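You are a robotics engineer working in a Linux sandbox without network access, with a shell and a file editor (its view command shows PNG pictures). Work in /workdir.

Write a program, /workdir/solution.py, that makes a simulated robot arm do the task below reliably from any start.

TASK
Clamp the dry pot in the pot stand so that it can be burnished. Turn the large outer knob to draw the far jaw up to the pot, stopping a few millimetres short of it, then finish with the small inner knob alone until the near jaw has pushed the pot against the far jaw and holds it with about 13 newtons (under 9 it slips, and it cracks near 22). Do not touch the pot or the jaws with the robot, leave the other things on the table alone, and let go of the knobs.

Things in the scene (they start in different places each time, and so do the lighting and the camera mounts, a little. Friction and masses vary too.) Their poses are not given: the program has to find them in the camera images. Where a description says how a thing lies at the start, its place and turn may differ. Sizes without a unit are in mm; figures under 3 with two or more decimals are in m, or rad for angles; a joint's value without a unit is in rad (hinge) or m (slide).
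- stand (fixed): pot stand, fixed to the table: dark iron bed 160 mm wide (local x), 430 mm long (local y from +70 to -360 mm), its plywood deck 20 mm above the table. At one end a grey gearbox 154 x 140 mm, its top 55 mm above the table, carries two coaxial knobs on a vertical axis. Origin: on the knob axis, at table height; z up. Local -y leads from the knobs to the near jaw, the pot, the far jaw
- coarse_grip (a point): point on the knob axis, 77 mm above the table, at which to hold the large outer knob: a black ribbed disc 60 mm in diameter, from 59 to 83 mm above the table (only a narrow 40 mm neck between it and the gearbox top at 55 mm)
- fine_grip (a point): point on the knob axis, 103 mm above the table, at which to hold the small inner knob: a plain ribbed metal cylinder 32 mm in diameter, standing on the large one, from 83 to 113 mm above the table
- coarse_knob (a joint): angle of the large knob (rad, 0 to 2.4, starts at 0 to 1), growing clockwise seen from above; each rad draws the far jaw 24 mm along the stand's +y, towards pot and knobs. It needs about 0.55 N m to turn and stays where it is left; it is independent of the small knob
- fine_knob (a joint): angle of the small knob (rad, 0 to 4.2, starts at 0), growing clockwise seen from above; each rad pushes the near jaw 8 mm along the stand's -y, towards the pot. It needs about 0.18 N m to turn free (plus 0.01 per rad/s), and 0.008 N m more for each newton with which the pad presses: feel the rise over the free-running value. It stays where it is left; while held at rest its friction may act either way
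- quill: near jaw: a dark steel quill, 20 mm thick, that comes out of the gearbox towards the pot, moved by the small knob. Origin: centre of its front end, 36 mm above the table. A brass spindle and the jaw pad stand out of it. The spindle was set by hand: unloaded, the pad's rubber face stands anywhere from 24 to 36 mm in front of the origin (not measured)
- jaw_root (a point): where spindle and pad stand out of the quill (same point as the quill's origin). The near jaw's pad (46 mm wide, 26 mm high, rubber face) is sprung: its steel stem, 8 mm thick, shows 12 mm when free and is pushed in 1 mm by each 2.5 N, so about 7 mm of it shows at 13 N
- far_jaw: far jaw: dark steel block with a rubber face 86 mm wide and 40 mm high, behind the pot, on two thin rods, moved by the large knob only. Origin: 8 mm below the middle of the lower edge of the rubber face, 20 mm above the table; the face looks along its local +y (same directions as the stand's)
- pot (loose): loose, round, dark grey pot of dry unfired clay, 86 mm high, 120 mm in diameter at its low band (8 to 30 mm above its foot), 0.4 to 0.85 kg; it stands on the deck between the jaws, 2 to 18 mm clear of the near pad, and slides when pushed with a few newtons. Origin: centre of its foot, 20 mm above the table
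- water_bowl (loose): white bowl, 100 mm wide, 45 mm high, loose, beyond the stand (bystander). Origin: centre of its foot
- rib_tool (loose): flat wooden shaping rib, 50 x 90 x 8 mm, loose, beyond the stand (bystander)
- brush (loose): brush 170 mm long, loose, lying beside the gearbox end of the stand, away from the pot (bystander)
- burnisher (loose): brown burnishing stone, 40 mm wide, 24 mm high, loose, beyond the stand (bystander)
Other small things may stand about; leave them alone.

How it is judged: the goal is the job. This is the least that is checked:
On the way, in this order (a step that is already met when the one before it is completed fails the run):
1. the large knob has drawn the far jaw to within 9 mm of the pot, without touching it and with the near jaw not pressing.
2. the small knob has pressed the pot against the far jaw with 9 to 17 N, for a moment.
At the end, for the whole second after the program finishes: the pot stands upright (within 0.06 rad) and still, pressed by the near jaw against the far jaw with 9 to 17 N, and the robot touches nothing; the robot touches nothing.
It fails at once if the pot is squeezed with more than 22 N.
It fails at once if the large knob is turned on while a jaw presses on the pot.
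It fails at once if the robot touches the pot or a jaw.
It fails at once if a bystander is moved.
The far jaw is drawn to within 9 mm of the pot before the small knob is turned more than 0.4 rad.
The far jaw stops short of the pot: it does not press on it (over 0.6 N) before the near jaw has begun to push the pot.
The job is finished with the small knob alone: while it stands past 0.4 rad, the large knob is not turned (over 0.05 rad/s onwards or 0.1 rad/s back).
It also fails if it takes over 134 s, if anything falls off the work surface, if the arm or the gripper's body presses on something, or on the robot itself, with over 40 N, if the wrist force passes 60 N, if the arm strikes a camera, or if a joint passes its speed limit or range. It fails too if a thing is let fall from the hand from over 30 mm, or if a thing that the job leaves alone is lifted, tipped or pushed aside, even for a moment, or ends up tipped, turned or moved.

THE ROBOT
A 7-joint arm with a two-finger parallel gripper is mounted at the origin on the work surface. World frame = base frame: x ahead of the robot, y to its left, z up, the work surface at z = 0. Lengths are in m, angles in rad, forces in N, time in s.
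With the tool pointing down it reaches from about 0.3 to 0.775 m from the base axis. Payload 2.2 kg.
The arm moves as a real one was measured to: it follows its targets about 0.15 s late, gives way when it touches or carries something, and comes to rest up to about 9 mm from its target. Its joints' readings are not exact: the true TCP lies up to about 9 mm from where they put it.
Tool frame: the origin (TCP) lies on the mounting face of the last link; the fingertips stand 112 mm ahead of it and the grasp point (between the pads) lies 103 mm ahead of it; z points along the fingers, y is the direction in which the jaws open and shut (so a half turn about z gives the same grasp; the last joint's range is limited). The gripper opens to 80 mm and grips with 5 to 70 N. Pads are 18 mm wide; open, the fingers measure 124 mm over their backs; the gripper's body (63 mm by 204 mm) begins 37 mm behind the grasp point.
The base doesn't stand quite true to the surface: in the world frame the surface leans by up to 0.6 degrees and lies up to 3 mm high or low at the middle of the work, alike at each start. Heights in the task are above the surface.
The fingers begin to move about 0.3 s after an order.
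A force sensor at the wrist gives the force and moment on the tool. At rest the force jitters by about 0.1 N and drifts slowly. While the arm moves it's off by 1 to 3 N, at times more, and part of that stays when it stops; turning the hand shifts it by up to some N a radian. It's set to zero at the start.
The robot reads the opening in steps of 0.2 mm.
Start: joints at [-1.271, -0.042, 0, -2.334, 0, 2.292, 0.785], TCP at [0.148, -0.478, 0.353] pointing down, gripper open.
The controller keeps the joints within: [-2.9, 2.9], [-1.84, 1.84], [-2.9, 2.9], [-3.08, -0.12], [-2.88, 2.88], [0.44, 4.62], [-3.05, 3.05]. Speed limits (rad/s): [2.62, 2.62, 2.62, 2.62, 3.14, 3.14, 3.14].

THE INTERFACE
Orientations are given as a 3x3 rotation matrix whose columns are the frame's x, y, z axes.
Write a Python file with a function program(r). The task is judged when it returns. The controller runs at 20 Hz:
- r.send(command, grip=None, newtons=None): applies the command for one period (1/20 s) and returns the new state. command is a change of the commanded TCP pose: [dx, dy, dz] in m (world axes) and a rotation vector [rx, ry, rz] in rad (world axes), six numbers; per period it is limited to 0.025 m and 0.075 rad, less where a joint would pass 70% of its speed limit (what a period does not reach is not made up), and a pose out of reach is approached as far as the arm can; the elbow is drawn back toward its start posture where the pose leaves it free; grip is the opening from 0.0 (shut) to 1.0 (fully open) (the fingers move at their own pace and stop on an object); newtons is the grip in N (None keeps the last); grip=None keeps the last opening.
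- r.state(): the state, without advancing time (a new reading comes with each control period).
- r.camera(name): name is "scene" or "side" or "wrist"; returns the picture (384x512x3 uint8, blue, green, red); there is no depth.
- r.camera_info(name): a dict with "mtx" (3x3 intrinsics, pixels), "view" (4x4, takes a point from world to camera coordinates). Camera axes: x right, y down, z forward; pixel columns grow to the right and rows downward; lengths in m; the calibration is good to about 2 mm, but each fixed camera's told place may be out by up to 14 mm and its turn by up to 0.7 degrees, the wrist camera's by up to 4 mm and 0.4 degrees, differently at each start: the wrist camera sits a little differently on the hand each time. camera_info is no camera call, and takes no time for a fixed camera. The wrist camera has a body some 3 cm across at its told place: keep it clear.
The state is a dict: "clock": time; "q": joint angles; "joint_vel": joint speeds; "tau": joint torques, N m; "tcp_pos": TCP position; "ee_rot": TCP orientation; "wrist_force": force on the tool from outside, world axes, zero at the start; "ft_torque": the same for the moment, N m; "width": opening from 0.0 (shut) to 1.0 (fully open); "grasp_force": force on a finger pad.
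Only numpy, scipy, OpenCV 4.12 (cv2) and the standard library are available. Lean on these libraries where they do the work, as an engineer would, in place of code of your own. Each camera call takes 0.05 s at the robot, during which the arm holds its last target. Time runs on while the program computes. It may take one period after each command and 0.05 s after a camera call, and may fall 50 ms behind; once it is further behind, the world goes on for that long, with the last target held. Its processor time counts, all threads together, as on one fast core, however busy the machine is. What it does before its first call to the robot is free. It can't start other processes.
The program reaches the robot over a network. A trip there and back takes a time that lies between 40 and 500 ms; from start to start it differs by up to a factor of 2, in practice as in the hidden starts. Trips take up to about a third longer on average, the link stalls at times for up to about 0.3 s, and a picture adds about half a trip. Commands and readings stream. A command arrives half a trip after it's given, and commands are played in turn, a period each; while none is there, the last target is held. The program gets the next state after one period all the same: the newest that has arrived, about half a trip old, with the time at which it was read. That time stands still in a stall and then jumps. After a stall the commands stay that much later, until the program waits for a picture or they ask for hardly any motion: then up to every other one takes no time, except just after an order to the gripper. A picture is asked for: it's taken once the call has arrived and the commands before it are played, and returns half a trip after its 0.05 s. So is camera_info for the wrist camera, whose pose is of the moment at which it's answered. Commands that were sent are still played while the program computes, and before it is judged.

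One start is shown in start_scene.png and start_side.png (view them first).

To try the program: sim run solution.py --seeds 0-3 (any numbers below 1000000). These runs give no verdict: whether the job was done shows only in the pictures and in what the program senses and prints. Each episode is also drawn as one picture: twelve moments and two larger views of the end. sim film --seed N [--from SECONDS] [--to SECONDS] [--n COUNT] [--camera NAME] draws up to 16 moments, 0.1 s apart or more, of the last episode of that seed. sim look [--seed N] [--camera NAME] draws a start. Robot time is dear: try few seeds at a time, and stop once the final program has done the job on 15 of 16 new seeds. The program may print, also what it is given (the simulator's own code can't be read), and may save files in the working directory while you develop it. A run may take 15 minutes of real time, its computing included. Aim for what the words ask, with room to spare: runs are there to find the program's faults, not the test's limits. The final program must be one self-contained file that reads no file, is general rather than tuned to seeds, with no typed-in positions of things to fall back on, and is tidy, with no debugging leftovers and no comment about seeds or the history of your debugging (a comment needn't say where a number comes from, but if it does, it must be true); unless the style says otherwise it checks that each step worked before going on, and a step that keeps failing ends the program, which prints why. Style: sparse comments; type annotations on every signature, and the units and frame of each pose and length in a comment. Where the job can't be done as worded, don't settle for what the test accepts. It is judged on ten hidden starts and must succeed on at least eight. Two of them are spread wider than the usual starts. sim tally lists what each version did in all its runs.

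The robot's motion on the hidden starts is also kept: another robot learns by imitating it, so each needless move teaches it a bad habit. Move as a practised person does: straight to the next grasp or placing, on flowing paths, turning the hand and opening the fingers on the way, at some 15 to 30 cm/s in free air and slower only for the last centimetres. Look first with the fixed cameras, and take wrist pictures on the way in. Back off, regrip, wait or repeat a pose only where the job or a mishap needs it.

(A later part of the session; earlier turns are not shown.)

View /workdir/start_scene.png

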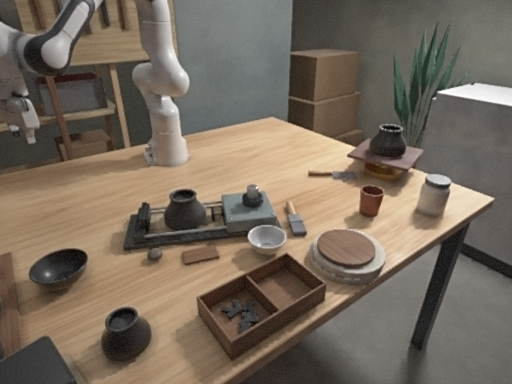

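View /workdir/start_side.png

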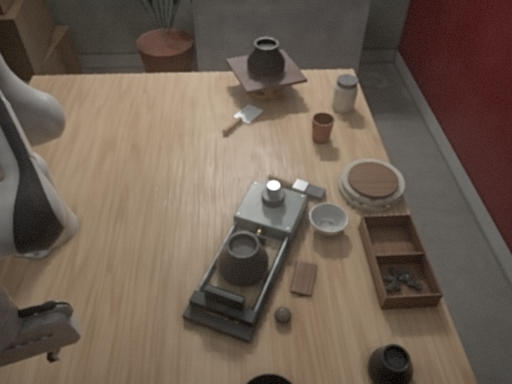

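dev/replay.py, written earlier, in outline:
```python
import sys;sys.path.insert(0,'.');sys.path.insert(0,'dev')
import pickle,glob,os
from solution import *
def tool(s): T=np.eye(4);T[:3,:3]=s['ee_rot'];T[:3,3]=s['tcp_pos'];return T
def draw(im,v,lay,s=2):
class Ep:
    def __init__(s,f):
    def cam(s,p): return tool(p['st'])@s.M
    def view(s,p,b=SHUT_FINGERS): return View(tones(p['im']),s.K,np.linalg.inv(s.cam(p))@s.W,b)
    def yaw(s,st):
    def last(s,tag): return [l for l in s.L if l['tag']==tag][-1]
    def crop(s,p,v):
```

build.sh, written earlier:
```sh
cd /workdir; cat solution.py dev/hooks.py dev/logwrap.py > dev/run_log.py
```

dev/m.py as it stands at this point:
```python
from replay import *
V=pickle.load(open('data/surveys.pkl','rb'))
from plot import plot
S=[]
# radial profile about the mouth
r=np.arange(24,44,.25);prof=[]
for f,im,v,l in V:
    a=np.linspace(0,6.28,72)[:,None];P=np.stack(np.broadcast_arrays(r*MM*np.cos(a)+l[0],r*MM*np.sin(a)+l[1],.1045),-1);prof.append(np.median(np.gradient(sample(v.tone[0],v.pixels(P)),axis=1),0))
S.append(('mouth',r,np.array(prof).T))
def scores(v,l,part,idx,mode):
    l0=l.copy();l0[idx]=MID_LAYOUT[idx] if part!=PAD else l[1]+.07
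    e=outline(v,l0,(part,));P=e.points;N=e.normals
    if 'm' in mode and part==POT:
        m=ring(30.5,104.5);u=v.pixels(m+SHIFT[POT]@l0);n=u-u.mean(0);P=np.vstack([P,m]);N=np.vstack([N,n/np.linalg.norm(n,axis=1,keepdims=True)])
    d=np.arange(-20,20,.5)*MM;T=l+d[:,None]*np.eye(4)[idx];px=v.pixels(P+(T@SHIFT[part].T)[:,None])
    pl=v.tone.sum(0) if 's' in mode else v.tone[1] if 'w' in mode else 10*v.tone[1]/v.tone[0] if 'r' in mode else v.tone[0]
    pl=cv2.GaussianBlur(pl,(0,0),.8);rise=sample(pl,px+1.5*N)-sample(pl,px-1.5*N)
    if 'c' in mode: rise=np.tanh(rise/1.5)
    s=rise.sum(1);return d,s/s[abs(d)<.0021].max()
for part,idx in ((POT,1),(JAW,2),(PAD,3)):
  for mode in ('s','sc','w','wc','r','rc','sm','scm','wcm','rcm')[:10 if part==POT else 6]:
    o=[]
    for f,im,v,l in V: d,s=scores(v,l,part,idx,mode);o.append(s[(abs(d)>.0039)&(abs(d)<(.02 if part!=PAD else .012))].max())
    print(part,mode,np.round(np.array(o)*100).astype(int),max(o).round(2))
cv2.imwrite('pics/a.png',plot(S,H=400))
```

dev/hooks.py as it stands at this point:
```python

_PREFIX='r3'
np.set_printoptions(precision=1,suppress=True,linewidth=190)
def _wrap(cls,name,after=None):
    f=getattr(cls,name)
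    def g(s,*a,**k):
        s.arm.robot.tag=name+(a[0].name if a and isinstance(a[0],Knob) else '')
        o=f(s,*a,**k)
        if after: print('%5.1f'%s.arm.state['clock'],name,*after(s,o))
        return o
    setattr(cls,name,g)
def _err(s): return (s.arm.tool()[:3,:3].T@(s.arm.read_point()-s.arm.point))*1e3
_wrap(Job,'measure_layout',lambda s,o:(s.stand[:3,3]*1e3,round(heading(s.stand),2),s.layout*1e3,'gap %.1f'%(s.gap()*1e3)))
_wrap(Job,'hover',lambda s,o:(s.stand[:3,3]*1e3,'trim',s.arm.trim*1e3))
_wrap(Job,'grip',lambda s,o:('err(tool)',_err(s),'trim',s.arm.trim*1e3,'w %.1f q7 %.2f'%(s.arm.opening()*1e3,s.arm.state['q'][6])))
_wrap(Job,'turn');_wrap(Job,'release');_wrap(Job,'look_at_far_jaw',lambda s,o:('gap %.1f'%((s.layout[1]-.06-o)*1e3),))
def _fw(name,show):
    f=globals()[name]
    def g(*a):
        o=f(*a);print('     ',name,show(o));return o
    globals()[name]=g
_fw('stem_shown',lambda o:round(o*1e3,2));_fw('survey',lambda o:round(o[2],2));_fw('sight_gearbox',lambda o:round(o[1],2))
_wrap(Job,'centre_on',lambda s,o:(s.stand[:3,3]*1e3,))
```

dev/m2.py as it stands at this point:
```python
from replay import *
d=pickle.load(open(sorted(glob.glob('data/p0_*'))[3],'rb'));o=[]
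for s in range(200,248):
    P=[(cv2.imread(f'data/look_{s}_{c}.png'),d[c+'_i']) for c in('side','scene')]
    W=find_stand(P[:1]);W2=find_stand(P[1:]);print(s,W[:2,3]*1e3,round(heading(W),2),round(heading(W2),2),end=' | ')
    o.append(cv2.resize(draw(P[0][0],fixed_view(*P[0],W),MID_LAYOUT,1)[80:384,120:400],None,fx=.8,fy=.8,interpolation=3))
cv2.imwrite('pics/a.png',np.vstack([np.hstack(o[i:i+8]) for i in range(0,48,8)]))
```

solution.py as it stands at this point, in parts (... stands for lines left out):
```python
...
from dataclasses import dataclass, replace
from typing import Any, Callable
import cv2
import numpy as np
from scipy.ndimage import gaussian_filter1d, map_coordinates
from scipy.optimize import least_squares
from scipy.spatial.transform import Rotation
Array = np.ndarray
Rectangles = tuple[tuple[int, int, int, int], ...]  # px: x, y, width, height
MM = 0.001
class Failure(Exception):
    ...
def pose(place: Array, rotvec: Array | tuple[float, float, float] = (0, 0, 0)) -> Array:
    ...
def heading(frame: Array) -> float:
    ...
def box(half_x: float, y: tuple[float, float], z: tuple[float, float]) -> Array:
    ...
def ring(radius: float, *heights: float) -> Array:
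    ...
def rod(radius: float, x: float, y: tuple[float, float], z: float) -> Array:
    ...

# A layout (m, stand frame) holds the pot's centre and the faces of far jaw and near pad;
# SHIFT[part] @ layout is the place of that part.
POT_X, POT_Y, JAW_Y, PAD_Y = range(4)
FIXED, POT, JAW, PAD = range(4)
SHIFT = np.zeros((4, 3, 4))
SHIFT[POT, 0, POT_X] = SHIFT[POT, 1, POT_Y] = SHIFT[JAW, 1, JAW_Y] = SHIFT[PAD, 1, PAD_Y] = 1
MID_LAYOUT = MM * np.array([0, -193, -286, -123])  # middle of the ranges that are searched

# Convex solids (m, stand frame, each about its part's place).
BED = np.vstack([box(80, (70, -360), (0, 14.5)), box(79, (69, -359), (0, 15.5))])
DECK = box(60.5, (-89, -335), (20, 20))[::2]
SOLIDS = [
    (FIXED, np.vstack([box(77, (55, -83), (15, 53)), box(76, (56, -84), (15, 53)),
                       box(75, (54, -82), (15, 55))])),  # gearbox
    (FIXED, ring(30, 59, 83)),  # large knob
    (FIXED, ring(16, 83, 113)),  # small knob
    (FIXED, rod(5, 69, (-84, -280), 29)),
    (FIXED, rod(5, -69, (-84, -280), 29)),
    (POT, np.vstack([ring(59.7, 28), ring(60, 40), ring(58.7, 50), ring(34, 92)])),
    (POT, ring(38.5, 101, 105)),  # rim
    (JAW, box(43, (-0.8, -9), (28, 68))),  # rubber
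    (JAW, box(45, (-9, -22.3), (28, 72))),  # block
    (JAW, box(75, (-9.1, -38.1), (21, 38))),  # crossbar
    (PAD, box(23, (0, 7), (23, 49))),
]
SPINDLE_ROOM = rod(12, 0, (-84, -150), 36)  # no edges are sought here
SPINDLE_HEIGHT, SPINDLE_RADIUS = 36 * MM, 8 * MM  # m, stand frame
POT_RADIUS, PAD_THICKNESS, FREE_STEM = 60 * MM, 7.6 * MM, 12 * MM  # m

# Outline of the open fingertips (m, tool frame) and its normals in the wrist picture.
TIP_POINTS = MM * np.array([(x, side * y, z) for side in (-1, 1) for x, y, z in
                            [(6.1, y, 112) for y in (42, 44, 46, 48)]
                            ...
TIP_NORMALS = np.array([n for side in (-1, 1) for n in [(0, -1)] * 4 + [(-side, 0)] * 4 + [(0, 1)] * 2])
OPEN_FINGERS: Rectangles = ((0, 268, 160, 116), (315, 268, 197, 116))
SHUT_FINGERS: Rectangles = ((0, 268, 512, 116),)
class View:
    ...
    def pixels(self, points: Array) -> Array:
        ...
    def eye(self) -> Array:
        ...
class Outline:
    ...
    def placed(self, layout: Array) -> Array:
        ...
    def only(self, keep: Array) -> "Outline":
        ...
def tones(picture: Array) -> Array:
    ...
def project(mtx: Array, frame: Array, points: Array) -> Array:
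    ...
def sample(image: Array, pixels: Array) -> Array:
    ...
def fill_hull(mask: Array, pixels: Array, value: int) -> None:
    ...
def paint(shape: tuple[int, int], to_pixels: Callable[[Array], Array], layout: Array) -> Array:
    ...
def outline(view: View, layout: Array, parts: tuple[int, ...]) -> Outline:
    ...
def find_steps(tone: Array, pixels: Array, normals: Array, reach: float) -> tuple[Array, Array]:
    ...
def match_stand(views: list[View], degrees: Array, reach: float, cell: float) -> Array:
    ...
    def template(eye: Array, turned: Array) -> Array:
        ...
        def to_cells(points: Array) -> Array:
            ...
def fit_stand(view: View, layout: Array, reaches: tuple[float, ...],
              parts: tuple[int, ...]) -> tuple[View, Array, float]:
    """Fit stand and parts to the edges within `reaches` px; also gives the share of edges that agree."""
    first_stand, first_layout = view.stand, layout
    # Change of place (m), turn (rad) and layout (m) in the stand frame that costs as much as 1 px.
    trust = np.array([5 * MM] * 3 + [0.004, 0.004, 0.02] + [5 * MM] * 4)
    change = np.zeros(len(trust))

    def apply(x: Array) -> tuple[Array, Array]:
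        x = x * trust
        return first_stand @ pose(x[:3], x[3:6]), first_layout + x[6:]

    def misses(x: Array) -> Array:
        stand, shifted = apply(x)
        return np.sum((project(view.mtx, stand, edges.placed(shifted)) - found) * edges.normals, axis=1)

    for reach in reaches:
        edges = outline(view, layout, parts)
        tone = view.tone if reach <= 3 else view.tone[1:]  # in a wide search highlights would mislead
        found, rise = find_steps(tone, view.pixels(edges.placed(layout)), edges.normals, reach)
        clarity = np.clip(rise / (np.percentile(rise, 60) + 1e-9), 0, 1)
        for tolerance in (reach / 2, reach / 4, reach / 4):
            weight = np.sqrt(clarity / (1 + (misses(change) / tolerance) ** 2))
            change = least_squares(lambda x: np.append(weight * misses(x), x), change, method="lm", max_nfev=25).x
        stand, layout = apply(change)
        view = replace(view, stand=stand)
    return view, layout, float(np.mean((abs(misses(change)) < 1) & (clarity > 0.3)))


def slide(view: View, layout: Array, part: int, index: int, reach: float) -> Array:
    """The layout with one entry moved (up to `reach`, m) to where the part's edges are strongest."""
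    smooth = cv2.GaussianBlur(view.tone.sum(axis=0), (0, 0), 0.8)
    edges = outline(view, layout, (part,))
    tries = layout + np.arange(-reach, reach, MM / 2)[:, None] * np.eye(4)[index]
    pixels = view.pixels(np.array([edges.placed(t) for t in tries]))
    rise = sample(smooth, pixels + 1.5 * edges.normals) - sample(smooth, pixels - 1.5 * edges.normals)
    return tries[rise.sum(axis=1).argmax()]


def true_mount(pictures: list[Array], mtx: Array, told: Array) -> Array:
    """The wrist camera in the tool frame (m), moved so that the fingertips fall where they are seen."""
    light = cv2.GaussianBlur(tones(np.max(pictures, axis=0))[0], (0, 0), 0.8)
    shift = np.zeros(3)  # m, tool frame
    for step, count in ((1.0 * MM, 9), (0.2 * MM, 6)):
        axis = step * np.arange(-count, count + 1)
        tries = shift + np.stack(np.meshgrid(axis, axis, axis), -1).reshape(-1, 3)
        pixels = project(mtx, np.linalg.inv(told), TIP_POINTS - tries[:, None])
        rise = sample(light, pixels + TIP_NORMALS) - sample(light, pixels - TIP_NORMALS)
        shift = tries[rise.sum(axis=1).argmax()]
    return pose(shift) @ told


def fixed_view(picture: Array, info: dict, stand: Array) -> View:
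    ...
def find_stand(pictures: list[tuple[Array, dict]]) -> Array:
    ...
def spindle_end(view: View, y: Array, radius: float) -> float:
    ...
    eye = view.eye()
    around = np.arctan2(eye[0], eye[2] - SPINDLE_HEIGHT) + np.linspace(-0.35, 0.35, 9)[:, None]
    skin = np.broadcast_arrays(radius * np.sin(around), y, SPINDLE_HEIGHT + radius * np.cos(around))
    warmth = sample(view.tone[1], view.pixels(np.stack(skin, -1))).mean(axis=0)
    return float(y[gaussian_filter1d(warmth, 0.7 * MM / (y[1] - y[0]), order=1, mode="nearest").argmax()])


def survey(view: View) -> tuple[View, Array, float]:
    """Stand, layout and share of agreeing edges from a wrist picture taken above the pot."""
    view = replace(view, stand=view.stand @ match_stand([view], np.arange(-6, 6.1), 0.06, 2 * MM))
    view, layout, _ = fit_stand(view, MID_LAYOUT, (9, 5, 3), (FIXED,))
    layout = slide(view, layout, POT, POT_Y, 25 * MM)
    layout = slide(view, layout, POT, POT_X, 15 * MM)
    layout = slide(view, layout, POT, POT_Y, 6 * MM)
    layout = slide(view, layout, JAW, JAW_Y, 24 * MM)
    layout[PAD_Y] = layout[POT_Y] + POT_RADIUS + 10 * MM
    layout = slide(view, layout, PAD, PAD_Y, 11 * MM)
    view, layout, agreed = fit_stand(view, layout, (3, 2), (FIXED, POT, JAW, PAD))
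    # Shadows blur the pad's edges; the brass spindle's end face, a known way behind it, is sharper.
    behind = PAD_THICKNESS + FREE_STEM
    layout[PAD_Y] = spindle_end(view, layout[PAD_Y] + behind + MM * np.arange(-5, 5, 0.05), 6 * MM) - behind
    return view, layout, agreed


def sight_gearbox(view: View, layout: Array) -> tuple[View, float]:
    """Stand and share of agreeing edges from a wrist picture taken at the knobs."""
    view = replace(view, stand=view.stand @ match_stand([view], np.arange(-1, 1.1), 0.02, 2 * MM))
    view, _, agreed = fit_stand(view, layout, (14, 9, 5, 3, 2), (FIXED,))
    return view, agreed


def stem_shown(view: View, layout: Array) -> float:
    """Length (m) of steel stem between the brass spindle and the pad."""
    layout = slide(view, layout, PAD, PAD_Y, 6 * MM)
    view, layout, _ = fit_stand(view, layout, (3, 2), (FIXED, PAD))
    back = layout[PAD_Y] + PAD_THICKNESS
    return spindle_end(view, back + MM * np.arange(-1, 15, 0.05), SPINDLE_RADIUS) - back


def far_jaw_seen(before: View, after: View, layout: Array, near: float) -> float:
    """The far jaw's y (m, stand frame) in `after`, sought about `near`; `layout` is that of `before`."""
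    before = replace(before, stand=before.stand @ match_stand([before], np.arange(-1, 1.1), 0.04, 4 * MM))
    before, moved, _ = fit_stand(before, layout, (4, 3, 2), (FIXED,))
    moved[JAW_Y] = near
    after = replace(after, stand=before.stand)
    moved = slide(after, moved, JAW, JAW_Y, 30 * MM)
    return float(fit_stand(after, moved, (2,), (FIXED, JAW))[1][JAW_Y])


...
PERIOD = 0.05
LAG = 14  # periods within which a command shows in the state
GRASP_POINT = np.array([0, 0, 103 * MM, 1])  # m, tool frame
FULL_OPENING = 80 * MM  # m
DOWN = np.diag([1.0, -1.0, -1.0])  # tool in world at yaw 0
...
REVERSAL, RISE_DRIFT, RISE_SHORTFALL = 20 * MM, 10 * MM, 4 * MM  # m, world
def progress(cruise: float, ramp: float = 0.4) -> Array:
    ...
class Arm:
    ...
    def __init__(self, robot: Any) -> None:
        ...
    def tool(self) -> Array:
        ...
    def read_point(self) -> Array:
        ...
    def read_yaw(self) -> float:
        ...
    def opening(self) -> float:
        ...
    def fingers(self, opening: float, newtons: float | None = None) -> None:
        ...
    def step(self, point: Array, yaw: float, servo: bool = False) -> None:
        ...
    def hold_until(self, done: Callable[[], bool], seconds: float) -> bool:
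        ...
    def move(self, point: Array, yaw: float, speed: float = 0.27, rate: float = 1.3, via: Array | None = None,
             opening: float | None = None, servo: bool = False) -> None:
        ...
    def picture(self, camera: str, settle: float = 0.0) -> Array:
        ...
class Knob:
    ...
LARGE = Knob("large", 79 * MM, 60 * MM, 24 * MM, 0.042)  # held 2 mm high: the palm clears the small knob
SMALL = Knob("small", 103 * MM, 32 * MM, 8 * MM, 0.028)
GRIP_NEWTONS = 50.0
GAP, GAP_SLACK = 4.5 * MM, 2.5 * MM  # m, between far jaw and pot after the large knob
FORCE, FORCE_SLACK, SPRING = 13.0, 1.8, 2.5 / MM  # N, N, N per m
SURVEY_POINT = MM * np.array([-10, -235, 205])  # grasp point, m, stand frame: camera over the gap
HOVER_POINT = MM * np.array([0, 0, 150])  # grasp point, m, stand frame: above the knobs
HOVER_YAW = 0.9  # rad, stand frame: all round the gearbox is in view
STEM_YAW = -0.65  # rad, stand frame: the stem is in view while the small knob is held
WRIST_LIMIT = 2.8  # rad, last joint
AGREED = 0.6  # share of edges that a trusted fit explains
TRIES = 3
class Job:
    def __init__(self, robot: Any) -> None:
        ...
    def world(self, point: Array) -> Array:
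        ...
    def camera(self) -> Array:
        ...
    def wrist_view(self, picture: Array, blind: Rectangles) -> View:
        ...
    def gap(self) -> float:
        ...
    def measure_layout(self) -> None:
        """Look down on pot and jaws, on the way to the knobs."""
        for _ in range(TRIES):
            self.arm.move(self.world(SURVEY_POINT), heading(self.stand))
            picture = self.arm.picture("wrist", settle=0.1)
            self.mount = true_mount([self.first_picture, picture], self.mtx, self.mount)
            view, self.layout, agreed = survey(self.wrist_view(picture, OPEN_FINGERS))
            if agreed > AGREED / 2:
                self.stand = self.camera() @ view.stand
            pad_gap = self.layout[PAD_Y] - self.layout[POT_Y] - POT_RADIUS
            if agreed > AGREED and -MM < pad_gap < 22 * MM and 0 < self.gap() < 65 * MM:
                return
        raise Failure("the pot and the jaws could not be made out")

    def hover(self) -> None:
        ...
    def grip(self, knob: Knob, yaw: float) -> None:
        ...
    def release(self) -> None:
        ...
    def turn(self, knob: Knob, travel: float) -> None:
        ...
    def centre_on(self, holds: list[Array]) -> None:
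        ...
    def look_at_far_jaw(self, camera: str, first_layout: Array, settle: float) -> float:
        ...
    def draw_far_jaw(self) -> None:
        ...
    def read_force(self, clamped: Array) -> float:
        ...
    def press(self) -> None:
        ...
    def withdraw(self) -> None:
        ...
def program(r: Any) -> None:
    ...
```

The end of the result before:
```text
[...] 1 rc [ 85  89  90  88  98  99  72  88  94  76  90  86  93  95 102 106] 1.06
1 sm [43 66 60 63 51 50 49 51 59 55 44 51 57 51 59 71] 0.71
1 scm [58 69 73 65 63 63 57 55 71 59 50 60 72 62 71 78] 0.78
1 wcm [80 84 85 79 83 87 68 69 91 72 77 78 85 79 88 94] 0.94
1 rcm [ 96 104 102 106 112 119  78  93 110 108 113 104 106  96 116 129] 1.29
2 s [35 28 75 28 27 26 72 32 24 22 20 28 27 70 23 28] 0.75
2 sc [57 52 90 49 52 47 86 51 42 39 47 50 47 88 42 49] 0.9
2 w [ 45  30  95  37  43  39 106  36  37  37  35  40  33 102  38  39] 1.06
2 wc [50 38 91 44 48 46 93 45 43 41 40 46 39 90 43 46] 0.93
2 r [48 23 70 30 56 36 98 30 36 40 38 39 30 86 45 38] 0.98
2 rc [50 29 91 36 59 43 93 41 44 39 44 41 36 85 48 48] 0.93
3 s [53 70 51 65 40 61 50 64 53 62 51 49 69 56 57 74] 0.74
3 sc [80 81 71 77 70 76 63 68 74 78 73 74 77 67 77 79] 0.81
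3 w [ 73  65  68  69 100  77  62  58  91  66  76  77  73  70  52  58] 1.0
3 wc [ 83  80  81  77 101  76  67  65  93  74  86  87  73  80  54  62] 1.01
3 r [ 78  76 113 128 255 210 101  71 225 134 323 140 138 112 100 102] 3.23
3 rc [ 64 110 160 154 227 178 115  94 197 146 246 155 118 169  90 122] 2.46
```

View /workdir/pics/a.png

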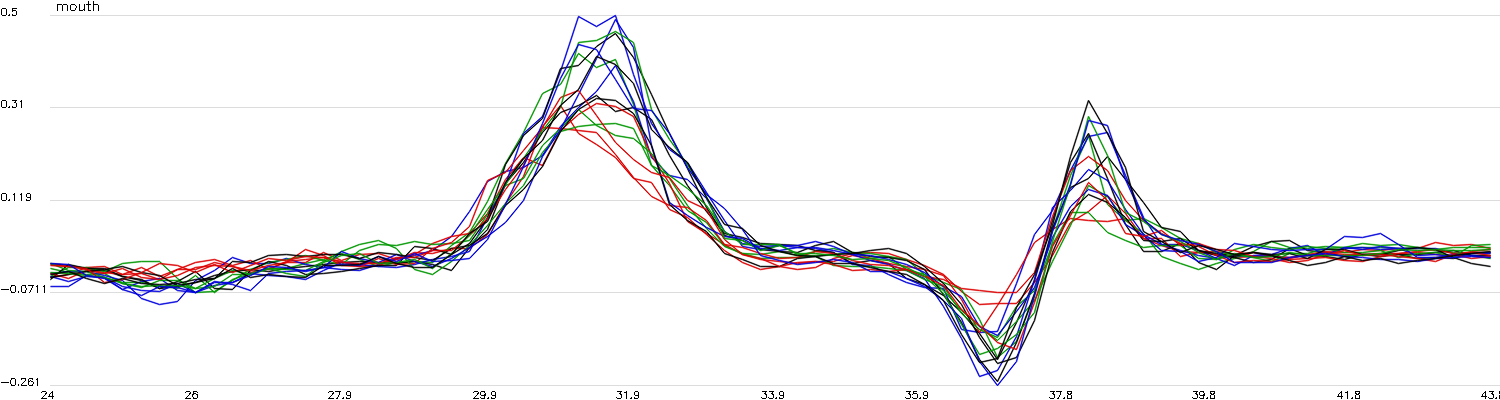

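```bash
cd /workdir; python3 - <<'E'
s=open('solution.py').read()
a=s.index("def slide(");b=s.index("def true_mount")
s=s[:a]+'''def slide(view: View, layout: Array, edges: Outline, spans: dict[int, tuple[float, float]]) -> Array:
    """The layout with some entries shifted, each within its span (mm), to where the edges are strongest."""
    smooth = cv2.GaussianBlur(view.tone.sum(axis=0), (0, 0), 0.8)
    shifts = np.meshgrid(*[np.arange(*spans[i], 0.75) if i in spans else 0.0 for i in range(len(layout))])
    tries = layout + MM * np.stack(shifts, -1).reshape(-1, len(layout))
    pixels = view.pixels(edges.points + np.einsum("pij,tj->tpi", SHIFT[edges.parts], tries))
    rise = sample(smooth, pixels + 1.5 * edges.normals) - sample(smooth, pixels - 1.5 * edges.normals)
    return tries[rise.sum(axis=1).argmax()]


def pot_edges(view: View, layout: Array) -> Outline:
    """The pot's outline together with the edge of its dark mouth."""
    edges = outline(view, layout, (POT,))
    mouth = view.pixels(POT_MOUTH + SHIFT[POT] @ layout)
    outward = mouth - mouth.mean(axis=0)
    outward /= np.linalg.norm(outward, axis=1, keepdims=True)
    points = np.vstack([edges.points, POT_MOUTH])
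    return Outline(points, np.full(len(points), POT), np.vstack([edges.normals, outward]))


'''+s[b:]
s=s.replace("SPINDLE_ROOM = ","POT_MOUTH = ring(31.3, 104.5)\nSPINDLE_ROOM = ")
a=s.index("    layout = slide(view, layout, POT, POT_Y, 25");b=s.index("    view, layout, agreed = fit_stand(view, layout, (3, 2), (FIXED, POT, JAW, PAD))")
s=s[:a]+'''    layout = slide(view, layout, pot_edges(view, layout), {POT_X: (-12, 12), POT_Y: (-20, 20)})
    layout[JAW_Y] = JAW_BACK  # from here only its front edges show, which nothing else resembles
    layout = slide(view, layout, outline(view, layout, (JAW,)), {JAW_Y: (0, 44)})
    layout[PAD_Y] = layout[POT_Y] + POT_RADIUS + 10 * MM
    layout = slide(view, layout, outline(view, layout, (PAD,)), {PAD_Y: (-11, 11)})
'''+s[b:]
s=s.replace("# middle of the ranges that are searched\n","# middle of the ranges that are searched\nJAW_BACK = -306 * MM  # m, stand frame: behind the far jaw's range\n")
s=s.replace("slide(view, layout, PAD, PAD_Y, 6 * MM)","slide(view, layout, outline(view, layout, (PAD,)), {PAD_Y: (-6, 6)})")
s=s.replace("slide(after, moved, JAW, JAW_Y, 30 * MM)","slide(after, moved, outline(after, moved, (JAW,)), {JAW_Y: (-30, 12)})")
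s=s.replace('''    """Fit stand and parts to the edges within `reaches` px; also gives the share of edges that agree."""''','''    """Fit stand and parts to the edges within `reaches` px; also gives each part's share of edges that agree."""''')
s=s.replace("parts: tuple[int, ...]) -> tuple[View, Array, float]:","parts: tuple[int, ...]) -> tuple[View, Array, dict[int, float]]:")
s=s.replace('''    return view, layout, float(np.mean((abs(misses(change)) < 1) & (clarity > 0.3)))''','''    agree = (abs(misses(change)) < 1) & (clarity > 0.3)
    return view, layout, {part: float(agree[edges.parts == part].mean()) for part in np.unique(edges.parts)}''')
s=s.replace("def survey(view: View) -> tuple[View, Array, float]:","def survey(view: View) -> tuple[View, Array, dict[int, float]]:").replace("Stand, layout and share of agreeing","Stand, layout and shares of agreeing")
s=s.replace("    return view, agreed\n","    return view, agreed[FIXED]\n")
s=s.replace('''            if agreed > AGREED / 2:
''','''            if agreed[FIXED] > AGREED / 2:
''').replace('''            if agreed > AGREED and -MM < pad_gap''','''            matched = agreed[FIXED] > AGREED and min(agreed.get(POT, 0), agreed.get(JAW, 0)) > AGREED / 2
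            if matched and -MM < pad_gap''')
open('solution.py','w').write(s)
E
sed -i "s/_fw('survey',lambda o:round(o\[2\],2))/_fw('survey',lambda o:[round(x,2) for x in o[2].values()])/" dev/hooks.py
cat > dev/m.py <<'E'
from replay import *
import time
V=pickle.load(open('data/surveys.pkl','rb'));rng=np.random.default_rng(0)
for f,im,v,l in V:
    t=time.time();v2,l2,ok=survey(v);t=time.time()-t;d=[]
    for k in range(6):
        p=pose(rng.uniform(-1,1,3)*[.035,.035,.008],rng.uniform(-1,1,3)*[.012,.012,.08]);c=pose(np.array([0,-.2,0]))
        d.append(abs(survey(replace(v,stand=v.stand@c@p@np.linalg.inv(c)))[1]-l2)*1e3)
    l3=l2.copy();l3[1]-=.008;bad=fit_stand(v2,l3,(3,2),(0,1,2,3))[2][1];l3=l2.copy();l3[2]+=.006;bad2=fit_stand(v2,l3,(3,2),(0,1,2,3))[2][2]
    lj=l2.copy();lj[2]=JAW_BACK;e=outline(v2,lj,(JAW,));dd=np.arange(0,44,.5)*MM;pl=cv2.GaussianBlur(v.tone.sum(0),(0,0),.8);px=v2.pixels(np.array([e.placed(lj+[0,0,x,0]) for x in dd]));s=(sample(pl,px+1.5*e.normals)-sample(pl,px-1.5*e.normals)).sum(1);s/=s.max()
    print(f[5:12],l2*1e3,(l2-l)*1e3,[round(x,2) for x in ok.values()],'perturbed',np.max(d,0),'wrong pot %.2f jaw %.2f'%(bad,bad2),'jaw2nd %.2f'%s[abs(dd+JAW_BACK-l2[2])>.004].max(),round(t,2))
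E
OMP_NUM_THREADS=1 python3 dev/m.py
```

```text
e1_6483 [  -1.7 -194.3 -288.4 -129.9] [ 0. -0. -0.  0.] [0.97, 0.74, 0.9, 0.94] perturbed [0.1 0.1 0.1 0.1] wrong pot 0.14 jaw 0.32 jaw2nd 0.66 0.17
e1_5788 [   2.6 -192.5 -284.3 -125.8] [ 0. -0.  0. -0.] [0.97, 0.68, 0.98, 0.89] perturbed [0.1 0.2 0.  0.1] wrong pot 0.22 jaw 0.30 jaw2nd 0.41 0.16
r2_6275 [  -2.9 -194.3 -293.2 -121.4] [-0.   0.1 -0.   0. ] [0.92, 0.82, 0.97, 0.63] perturbed [0.2 0.1 0.  0. ] wrong pot 0.18 jaw 0.48 jaw2nd 0.43 0.16
r2_5692 [   0.4 -193.5 -284.2 -119.4] [-0.   0.5  0.   0. ] [0.98, 0.49, 0.95, 0.64] perturbed [0.2 0.3 0.1 0.1] wrong pot 0.23 jaw 0.28 jaw2nd 0.49 0.16
r2_6160 [   0.7 -193.  -278.8 -127.2] [ 0.  0. -0.  0.] [0.99, 0.83, 0.97, 0.96] perturbed [0.2 0.1 0.  0. ] wrong pot 0.15 jaw 0.59 jaw2nd 0.41 0.16
r2_6577 [  -3.4 -194.3 -278.9 -118.7] [ 0.  0. -0.  0.] [0.94, 0.87, 0.96, 0.67] perturbed [0.2 0.1 0.  0. ] wrong pot 0.20 jaw 0.84 jaw2nd 0.42 0.16
r2_5811 [   4.2 -193.2 -295.8 -123.6] [ 0. -0. -0. -0.] [0.94, 0.66, 0.97, 0.68] perturbed [0.2 0.1 0.  0. ] wrong pot 0.24 jaw 0.82 jaw2nd 0.35 0.17
r2_6036 [  -1.5 -192.3 -285.6 -118.4] [ 0.   0.1  0.  -0. ] [0.92, 0.66, 0.97, 0.6] perturbed [0.3 0.2 0.  0. ] wrong pot 0.25 jaw 0.69 jaw2nd 0.37 0.17
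r3_5775 [  -1.8 -193.8 -283.2 -123.7] [-0. -0. -0. -0.] [0.97, 0.7, 0.98, 0.93] perturbed [0.1 0.3 0.1 0.1] wrong pot 0.19 jaw 0.60 jaw2nd 0.39 0.16
r3_5675 [   2.4 -193.3 -285.5 -120.1] [-0.  0. -0.  0.] [0.98, 0.71, 0.98, 0.67] perturbed [0.2 0.1 0.  0. ] wrong pot 0.18 jaw 0.28 jaw2nd 0.36 0.16
r3_5780 [   3.2 -194.7 -285.6 -127.1] [ 0. -0.  0.  0.] [0.92, 0.82, 0.98, 1.0] perturbed [0.1 0.1 0.1 0.1] wrong pot 0.20 jaw 0.28 jaw2nd 0.31 0.15
r3_5909 [   2.6 -195.8 -281.8 -125.8] [-0.   0.  -0.  -0.1] [0.95, 0.74, 0.99, 0.73] perturbed [0.3 0.1 0.  0.1] wrong pot 0.20 jaw 0.34 jaw2nd 0.46 0.15
r3_5976 [  -0.6 -192.1 -280.8 -118.7] [0. 0. 0. 0.] [0.92, 0.64, 0.97, 0.45] perturbed [0.2 0.1 0.  0. ] wrong pot 0.19 jaw 0.55 jaw2nd 0.42 0.15
r3_6270 [   1.6 -193.7 -295.8 -123.8] [ 0. -0. -0. -0.] [0.95, 0.86, 0.95, 0.65] perturbed [0.2 0.1 0.  0.1] wrong pot 0.22 jaw 0.58 jaw2nd 0.35 0.15
r3_5574 [  -3.3 -195.  -281.3 -118.9] [ 0.  -0.1 -0.  -0.5] [0.98, 0.62, 0.98, 0.69] perturbed [0.1 0.1 0.  0.1] wrong pot 0.18 jaw 0.56 jaw2nd 0.34 0.15
r3_5574 [  -3.2 -195.3 -281.3 -119. ] [-0.  -0.2 -0.   0.5] [0.97, 0.6, 0.95, 0.69] perturbed [0.1 0.1 0.  0.1] wrong pot 0.20 jaw 0.11 jaw2nd 0.41 0.14
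```

```bash
cd /workdir; awk 'length>120' solution.py; sim run solution.py --seeds 1001 | grep -v printed; sim run solution.py --seeds 2000-2015 | grep -v -e printed -e drawn | sed 's/peaks (.*limit)://'
```

```text
seed 1001: ran (25.67 s, 0.6 s of it while the program computed)
  peaks (forces smoothed over 0.04 s; joint_speed as a share of its limit): {'wrist_N': 10.36, 'joint_speed': 0.39}
    far jaw stands 4.4 mm short of the pot
    pot is held with 13.5 N
seed 1001 drawn, picture: /workdir/pics/film_39_1001.png
1 run
seed 2000: ran (23.58 s, 0.71 s of it while the program computed)
   {'wrist_N': 12.02, 'joint_speed': 0.38}
    far jaw stands 4.5 mm short of the pot
    pot is held with 13.0 N
seed 2001: ran (24.73 s, 0.7 s of it while the program computed)
   {'wrist_N': 13.6, 'joint_speed': 0.39}
    far jaw stands 4.5 mm short of the pot
    pot is held with 14.5 N
seed 2002: ran (23.47 s, 0.57 s of it while the program computed)
   {'wrist_N': 10.9, 'joint_speed': 0.39}
    far jaw stands 4.5 mm short of the pot
    pot is held with 13.6 N
seed 2003: ran (23.16 s, 0.58 s of it while the program computed)
   {'wrist_N': 13.17, 'joint_speed': 0.38}
    far jaw stands 4.5 mm short of the pot
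    pot is held with 13.5 N
seed 2004: ran (24.6 s, 0.57 s of it while the program computed)
   {'wrist_N': 12.43, 'joint_speed': 0.38}
    far jaw stands 4.4 mm short of the pot
    pot is held with 12.1 N
seed 2005: ran (23.87 s, 0.56 s of it while the program computed)
   {'wrist_N': 13.56, 'joint_speed': 0.4}
    far jaw stands 4.5 mm short of the pot
    pot is held with 12.7 N
seed 2006: ran (22.61 s, 0.72 s of it while the program computed)
   {'wrist_N': 11.93, 'joint_speed': 0.38}
    far jaw stands 4.4 mm short of the pot
    pot is held with 12.7 N
seed 2007: ran (22.52 s, 0.6 s of it while the program computed)
   {'wrist_N': 11.6, 'joint_speed': 0.39}
    far jaw stands 4.5 mm short of the pot
    pot is held with 13.6 N
seed 2008: ran (24.85 s, 0.57 s of it while the program computed)
   {'wrist_N': 11.45, 'joint_speed': 0.37}
    far jaw stands 4.4 mm short of the pot
    pot is held with 11.4 N
seed 2009: ran (23.77 s, 0.6 s of it while the program computed)
   {'wrist_N': 10.97, 'joint_speed': 0.39}
    far jaw stands 4.4 mm short of the pot
    pot is held with 13.1 N
seed 2010: ran (25.39 s, 0.72 s of it while the program computed)
   {'wrist_N': 11.01, 'joint_speed': 0.38}
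    far jaw stands 4.5 mm short of the pot
    pot is held with 12.7 N
seed 2011: ran (23.88 s, 0.56 s of it while the program computed)
   {'wrist_N': 11.99, 'joint_speed': 0.4}
    far jaw stands 4.5 mm short of the pot
    pot is held with 13.6 N
seed 2012: ran (24.08 s, 0.57 s of it while the program computed)
   {'wrist_N': 13.34, 'joint_speed': 0.38}
    far jaw stands 4.4 mm short of the pot
    pot is held with 12.4 N
seed 2013: ran (25.89 s, 0.58 s of it while the program computed)
   {'wrist_N': 11.49, 'joint_speed': 0.39}
    far jaw stands 4.4 mm short of the pot
    pot is held with 13.5 N
seed 2014: ran (25.96 s, 0.58 s of it while the program computed)
   {'wrist_N': 14.03, 'joint_speed': 0.39}
    far jaw stands 4.4 mm short of the pot
    pot is held with 14.1 N
seed 2015: ran (26.39 s, 0.69 s of it while the program computed)
   {'wrist_N': 12.6, 'joint_speed': 0.4}
    far jaw stands 4.5 mm short of the pot
    pot is held with 12.3 N
16 run
```

```bash
cd /workdir; python3 - <<'E'
import cv2,glob,numpy as np
o=[]
for s in range(2000,2016):
    im=cv2.imread(glob.glob(f'pics/film_*_{s}.png')[0]);w=im[675:835,380:580];w=cv2.resize((255*(w/255.)**.6).astype('u1'),(280,224),interpolation=2)
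    o.append(np.hstack([w,cv2.resize(im[725:1125,720:1020],(168,224),interpolation=3)]))
cv2.imwrite('pics/a.png',np.vstack([np.hstack(o[i:i+4]) for i in range(0,16,4)]))
E
sim tally | tail -12; sed -n '/^def slide/,/^# -* motion/p' solution.py; grep -n -i -e seed -e debug -e 'open(' solution.py; python3 - <<'E'
import ast
t=ast.parse(open('/workdir/solution.py').read())
print([f.name for f in ast.walk(t) if isinstance(f,ast.FunctionDef) and (f.returns is None or any(a.annotation is None and a.arg!='self' for a in f.args.args))])
E
```

View /workdir/pics/a.png

```text
version 1, dev/probe0.py: 8 runs, on seeds 0-7; peak wrist force 0 N, highest fall 0 mm, largest shift of a thing to be left alone 0 mm
version 2, dev/probe1.py: 3 runs, on seeds 0-2; peak wrist force 3 N, highest fall 0 mm, largest shift of a thing to be left alone 0 mm
version 3, dev/run_e1.py: 2 runs, on seeds 0-1; peak wrist force 15 N, highest fall 0 mm, largest shift of a thing to be left alone 0 mm
version 4, dev/run_log.py: 4 runs, on seeds 2-5; peak wrist force 19 N, highest fall 0 mm, largest shift of a thing to be left alone 0 mm
version 5, dev/run_truth.py: 6 runs, on seeds 2-7; peak wrist force 16 N, highest fall 0 mm, largest shift of a thing to be left alone 0 mm
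version 6, dev/run_log.py: 6 runs, on seeds 201-202,224,227,230,237; peak wrist force 15 N, highest fall 0 mm, largest shift of a thing to be left alone 0 mm
version 7, solution.py: 8 runs, on seeds 1000-1007; peak wrist force 16 N, highest fall 0 mm, largest shift of a thing to be left alone 0 mm
version 8, dev/run_log.py: 1 runs, on seeds 1001; peak wrist force 2 N, highest fall 0 mm, largest shift of a thing to be left alone 0 mm
version 9, solution.py as it stands: 17 runs, on seeds 1001,2000-2015; peak wrist force 14 N, highest fall 0 mm, largest shift of a thing to be left alone 0 mm
def slide(view: View, layout: Array, edges: Outline, spans: dict[int, tuple[float, float]]) -> Array:
    """The layout with some entries shifted, each within its span (mm), to where the edges are strongest."""
    smooth = cv2.GaussianBlur(view.tone.sum(axis=0), (0, 0), 0.8)
    shifts = np.meshgrid(*[np.arange(*spans[i], 0.75) if i in spans else 0.0 for i in range(len(layout))])
    tries = layout + MM * np.stack(shifts, -1).reshape(-1, len(layout))
    pixels = view.pixels(edges.points + np.einsum("pij,tj->tpi", SHIFT[edges.parts], tries))
    rise = sample(smooth, pixels + 1.5 * edges.normals) - sample(smooth, pixels - 1.5 * edges.normals)
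    return tries[rise.sum(axis=1).argmax()]


def pot_edges(view: View, layout: Array) -> Outline:
    """The pot's outline together with the edge of its dark mouth."""
    edges = outline(view, layout, (POT,))
    mouth = view.pixels(POT_MOUTH + SHIFT[POT] @ layout)
    outward = mouth - mouth.mean(axis=0)
    outward /= np.linalg.norm(outward, axis=1, keepdims=True)
    points = np.vstack([edges.points, POT_MOUTH])
    return Outline(points, np.full(len(points), POT), np.vstack([edges.normals, outward]))


def true_mount(pictures: list[Array], mtx: Array, told: Array) -> Array:
    """The wrist camera in the tool frame (m), moved so that the fingertips fall where they are seen."""
    light = cv2.GaussianBlur(tones(np.max(pictures, axis=0))[0], (0, 0), 0.8)
    shift = np.zeros(3)  # m, tool frame
    for step, count in ((1.0 * MM, 9), (0.2 * MM, 6)):
        axis = step * np.arange(-count, count + 1)
        tries = shift + np.stack(np.meshgrid(axis, axis, axis), -1).reshape(-1, 3)
        pixels = project(mtx, np.linalg.inv(told), TIP_POINTS - tries[:, None])
        rise = sample(light, pixels + TIP_NORMALS) - sample(light, pixels - TIP_NORMALS)
        shift = tries[rise.sum(axis=1).argmax()]
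    return pose(shift) @ told


def fixed_view(picture: Array, info: dict, stand: Array) -> View:
    """A fixed camera's view, given the stand in the world (m)."""
    return View(tones(picture), info["mtx"], info["view"] @ stand)


def find_stand(pictures: list[tuple[Array, dict]]) -> Array:
    """The stand in the world (m), from the fixed cameras, to within a few centimetres.

    Only turns with the gearbox end to the robot's left are sought: from afar the two ends look alike.
    """
    stand = pose(np.array([0.5, 0.15, 0]))  # m, world: lays the search over the arm's reach
    for degrees, reach, cell in ((np.arange(-88, 89, 4), 0.35, 8 * MM), (np.arange(-9, 9.1, 1.5), 0.04, 4 * MM)):
        stand = stand @ match_stand([fixed_view(*p, stand) for p in pictures], degrees, reach, cell)
    return stand


def spindle_end(view: View, y: Array, radius: float) -> float:
    """Which of the places `y` (m, stand frame, rising evenly) the brass ends at, `radius` m from its axis."""
    eye = view.eye()
    around = np.arctan2(eye[0], eye[2] - SPINDLE_HEIGHT) + np.linspace(-0.35, 0.35, 9)[:, None]
    skin = np.broadcast_arrays(radius * np.sin(around), y, SPINDLE_HEIGHT + radius * np.cos(around))
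    warmth = sample(view.tone[1], view.pixels(np.stack(skin, -1))).mean(axis=0)
    return float(y[gaussian_filter1d(warmth, 0.7 * MM / (y[1] - y[0]), order=1, mode="nearest").argmax()])


def survey(view: View) -> tuple[View, Array, dict[int, float]]:
    """Stand, layout and shares of agreeing edges from a wrist picture taken above the pot."""
    view = replace(view, stand=view.stand @ match_stand([view], np.arange(-6, 6.1), 0.06, 2 * MM))
    view, layout, _ = fit_stand(view, MID_LAYOUT, (9, 5, 3), (FIXED,))
    layout = slide(view, layout, pot_edges(view, layout), {POT_X: (-12, 12), POT_Y: (-20, 20)})
    layout[JAW_Y] = JAW_BACK  # from here only its front edges show, which nothing else resembles
    layout = slide(view, layout, outline(view, layout, (JAW,)), {JAW_Y: (0, 44)})
    layout[PAD_Y] = layout[POT_Y] + POT_RADIUS + 10 * MM
    layout = slide(view, layout, outline(view, layout, (PAD,)), {PAD_Y: (-11, 11)})
    view, layout, agreed = fit_stand(view, layout, (3, 2), (FIXED, POT, JAW, PAD))
    # Shadows blur the pad's edges; the brass spindle's end face, a known way behind it, is sharper.
    behind = PAD_THICKNESS + FREE_STEM
    layout[PAD_Y] = spindle_end(view, layout[PAD_Y] + behind + MM * np.arange(-5, 5, 0.05), 6 * MM) - behind
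    return view, layout, agreed


def sight_gearbox(view: View, layout: Array) -> tuple[View, float]:
    """Stand and share of agreeing edges from a wrist picture taken at the knobs."""
    view = replace(view, stand=view.stand @ match_stand([view], np.arange(-1, 1.1), 0.02, 2 * MM))
    view, _, agreed = fit_stand(view, layout, (14, 9, 5, 3, 2), (FIXED,))
    return view, agreed[FIXED]


def stem_shown(view: View, layout: Array) -> float:
    """Length (m) of steel stem between the brass spindle and the pad."""
    layout = slide(view, layout, outline(view, layout, (PAD,)), {PAD_Y: (-6, 6)})
    view, layout, _ = fit_stand(view, layout, (3, 2), (FIXED, PAD))
    back = layout[PAD_Y] + PAD_THICKNESS
    return spindle_end(view, back + MM * np.arange(-1, 15, 0.05), SPINDLE_RADIUS) - back


def far_jaw_seen(before: View, after: View, layout: Array, near: float) -> float:
    """The far jaw's y (m, stand frame) in `after`, sought about `near`; `layout` is that of `before`."""
    before = replace(before, stand=before.stand @ match_stand([before], np.arange(-1, 1.1), 0.04, 4 * MM))
    before, moved, _ = fit_stand(before, layout, (4, 3, 2), (FIXED,))
    moved[JAW_Y] = near
    after = replace(after, stand=before.stand)
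    moved = slide(after, moved, outline(after, moved, (JAW,)), {JAW_Y: (-30, 12)})
    return float(fit_stand(after, moved, (2,), (FIXED, JAW))[1][JAW_Y])


# ---------------------------------------------------------------- motion
[]
```

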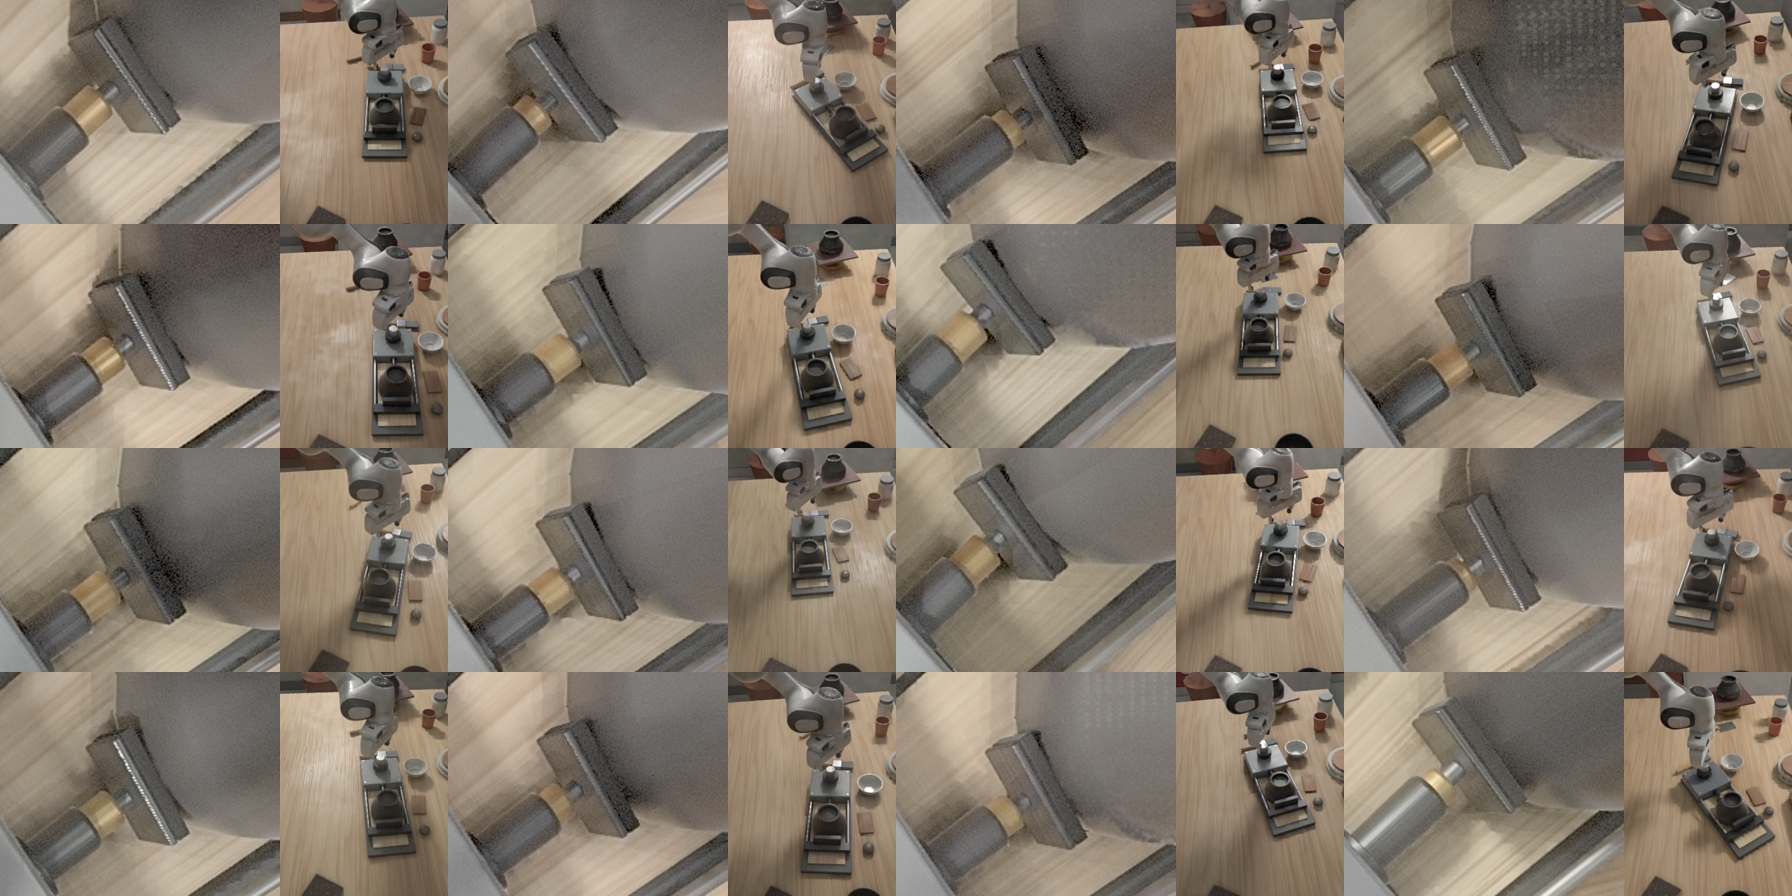

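```bash
cd /workdir; sh dev/build.sh; cat > dev/truth.py <<'E'

_PREFIX='r4'
_w=Job.withdraw
def _w2(s):
    _w(s);a=s.arm;a.robot.tag='top';a.move(s.world(np.array([-.04,s.layout[2]+.14,.16])),heading(s.stand));a.picture('wrist',.3)
Job.withdraw=_w2
E
cat solution.py dev/hooks.py dev/truth.py dev/logwrap.py > dev/run_truth.py; cp pics/film_*_2015.png pics/b.png; sim run dev/run_truth.py --seeds 2015; cat > dev/m.py <<'E'
from replay import *
e=eps('r4_*')[-1];l=e.lay.copy();l[2]=l[1]-.0645;l[1]=l[2]+.06;l[3]=l[2]+.12;row=[];ov=[]
for p in e.P[5:]:
    if p['name']!='wrist': continue
    v,ok=sight_gearbox(e.view(p),l);print(p['tag'],ok,stem_shown(v,l)*1e3,v.eye()*1e3);row.append(cv2.resize(e.crop(p,v),None,fx=1.5,fy=1.5))
cv2.imwrite('pics/a.png',np.hstack(row))
E
python3 dev/m.py
```

View /workdir/pics/a.png

View /workdir/pics/b.png

```text
seed 2015: ran (28.23 s, 0.62 s of it while the program computed)
  peaks (forces smoothed over 0.04 s; joint_speed as a share of its limit): {'wrist_N': 12.86, 'joint_speed': 0.55}
  printed:
          survey [0.95, 0.84, 0.94, 0.7]
      4.9 measure_layout [456.4  38.6   1.6] 0.53 [  -2.9 -195.  -287.1 -119.7] gap 32.1
          sight_gearbox 0.94
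      7.4 hover [460.9  45.9   4.3] trim [ 3.1  0.4 -1.3]
      9.3 grip err(tool) [-0.7  1.9  0.3] trim [ 3.1  0.4 -1.3] w 59.1 q7 -0.48
     12.0 look_at_far_jaw gap 4.2
    far jaw stands 4.5 mm short of the pot
     12.0 centre_on [462.8  47.7   4.3]
     16.4 grip err(tool) [ 1.8 -0.6 -0.1] trim [ 6.8 -1.3  0.4] w 31.2 q7 -2.06
          sight_gearbox 0.69
          stem_shown 7.85
          sight_gearbox 0.85
          stem_shown 7.25
    pot is held with 11.9 N
    key 61016223
seed 2015 drawn, picture: /workdir/pics/film_56_2015.png
1 run
turnsmall 0.6862745098039216 7.850000000000009 [ 60.8 -58.7 184.2]
turnsmall 0.863013698630137 7.250000000000006 [ 53.6 -64.4 184.5]
top 0.9542619542619543 6.800000000000001 [  42.6 -125.   247.2]
```

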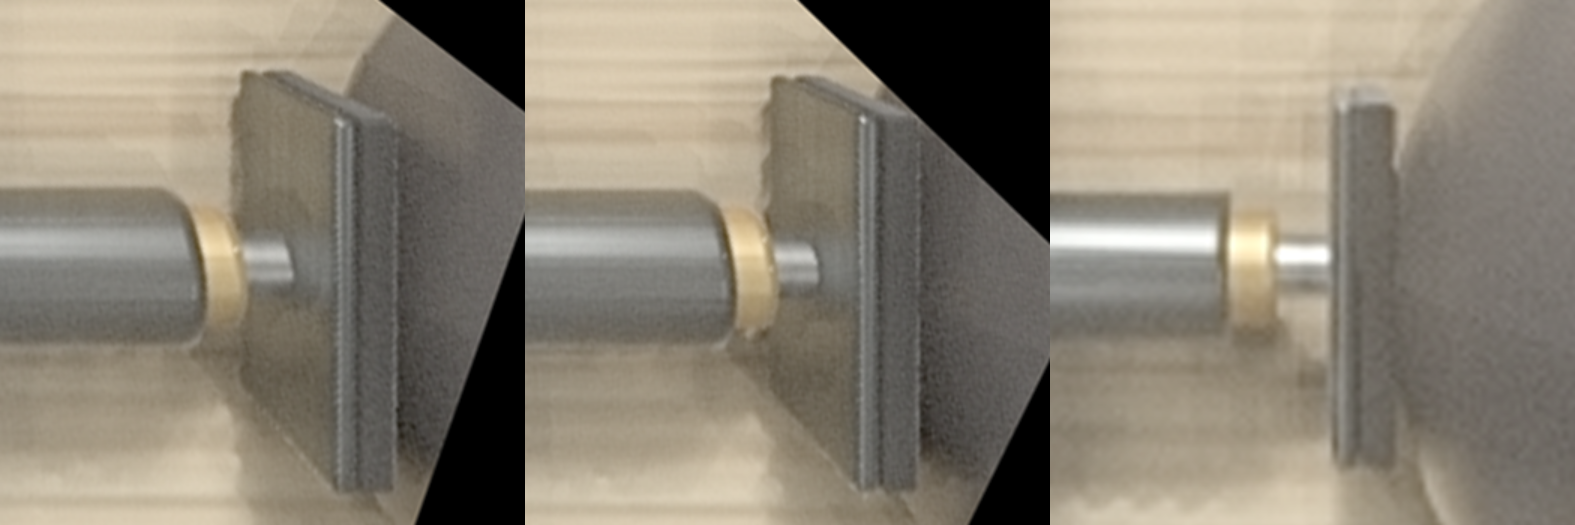

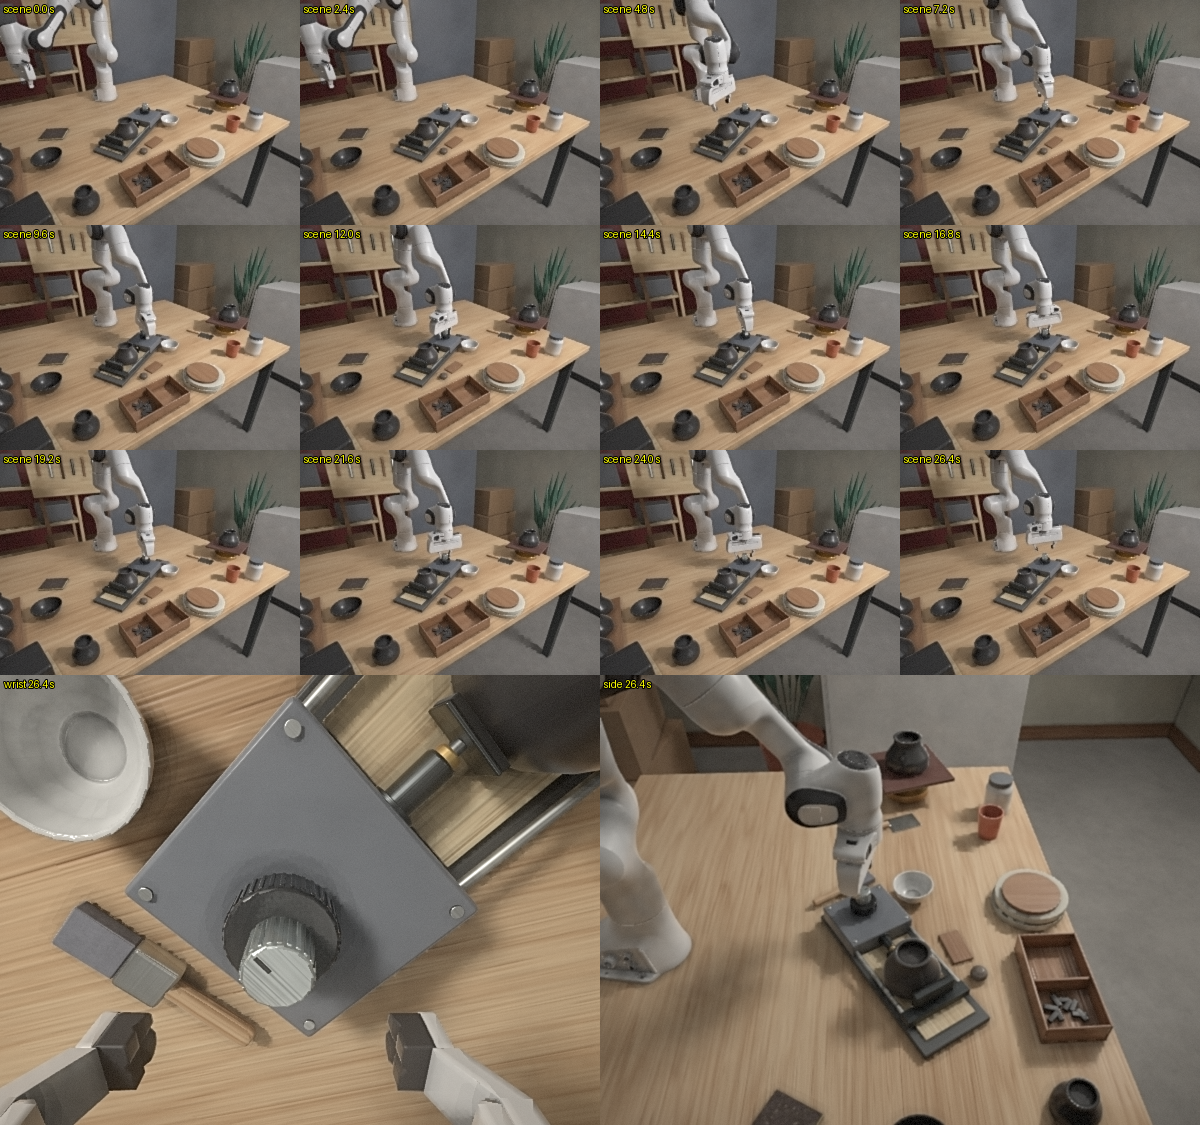

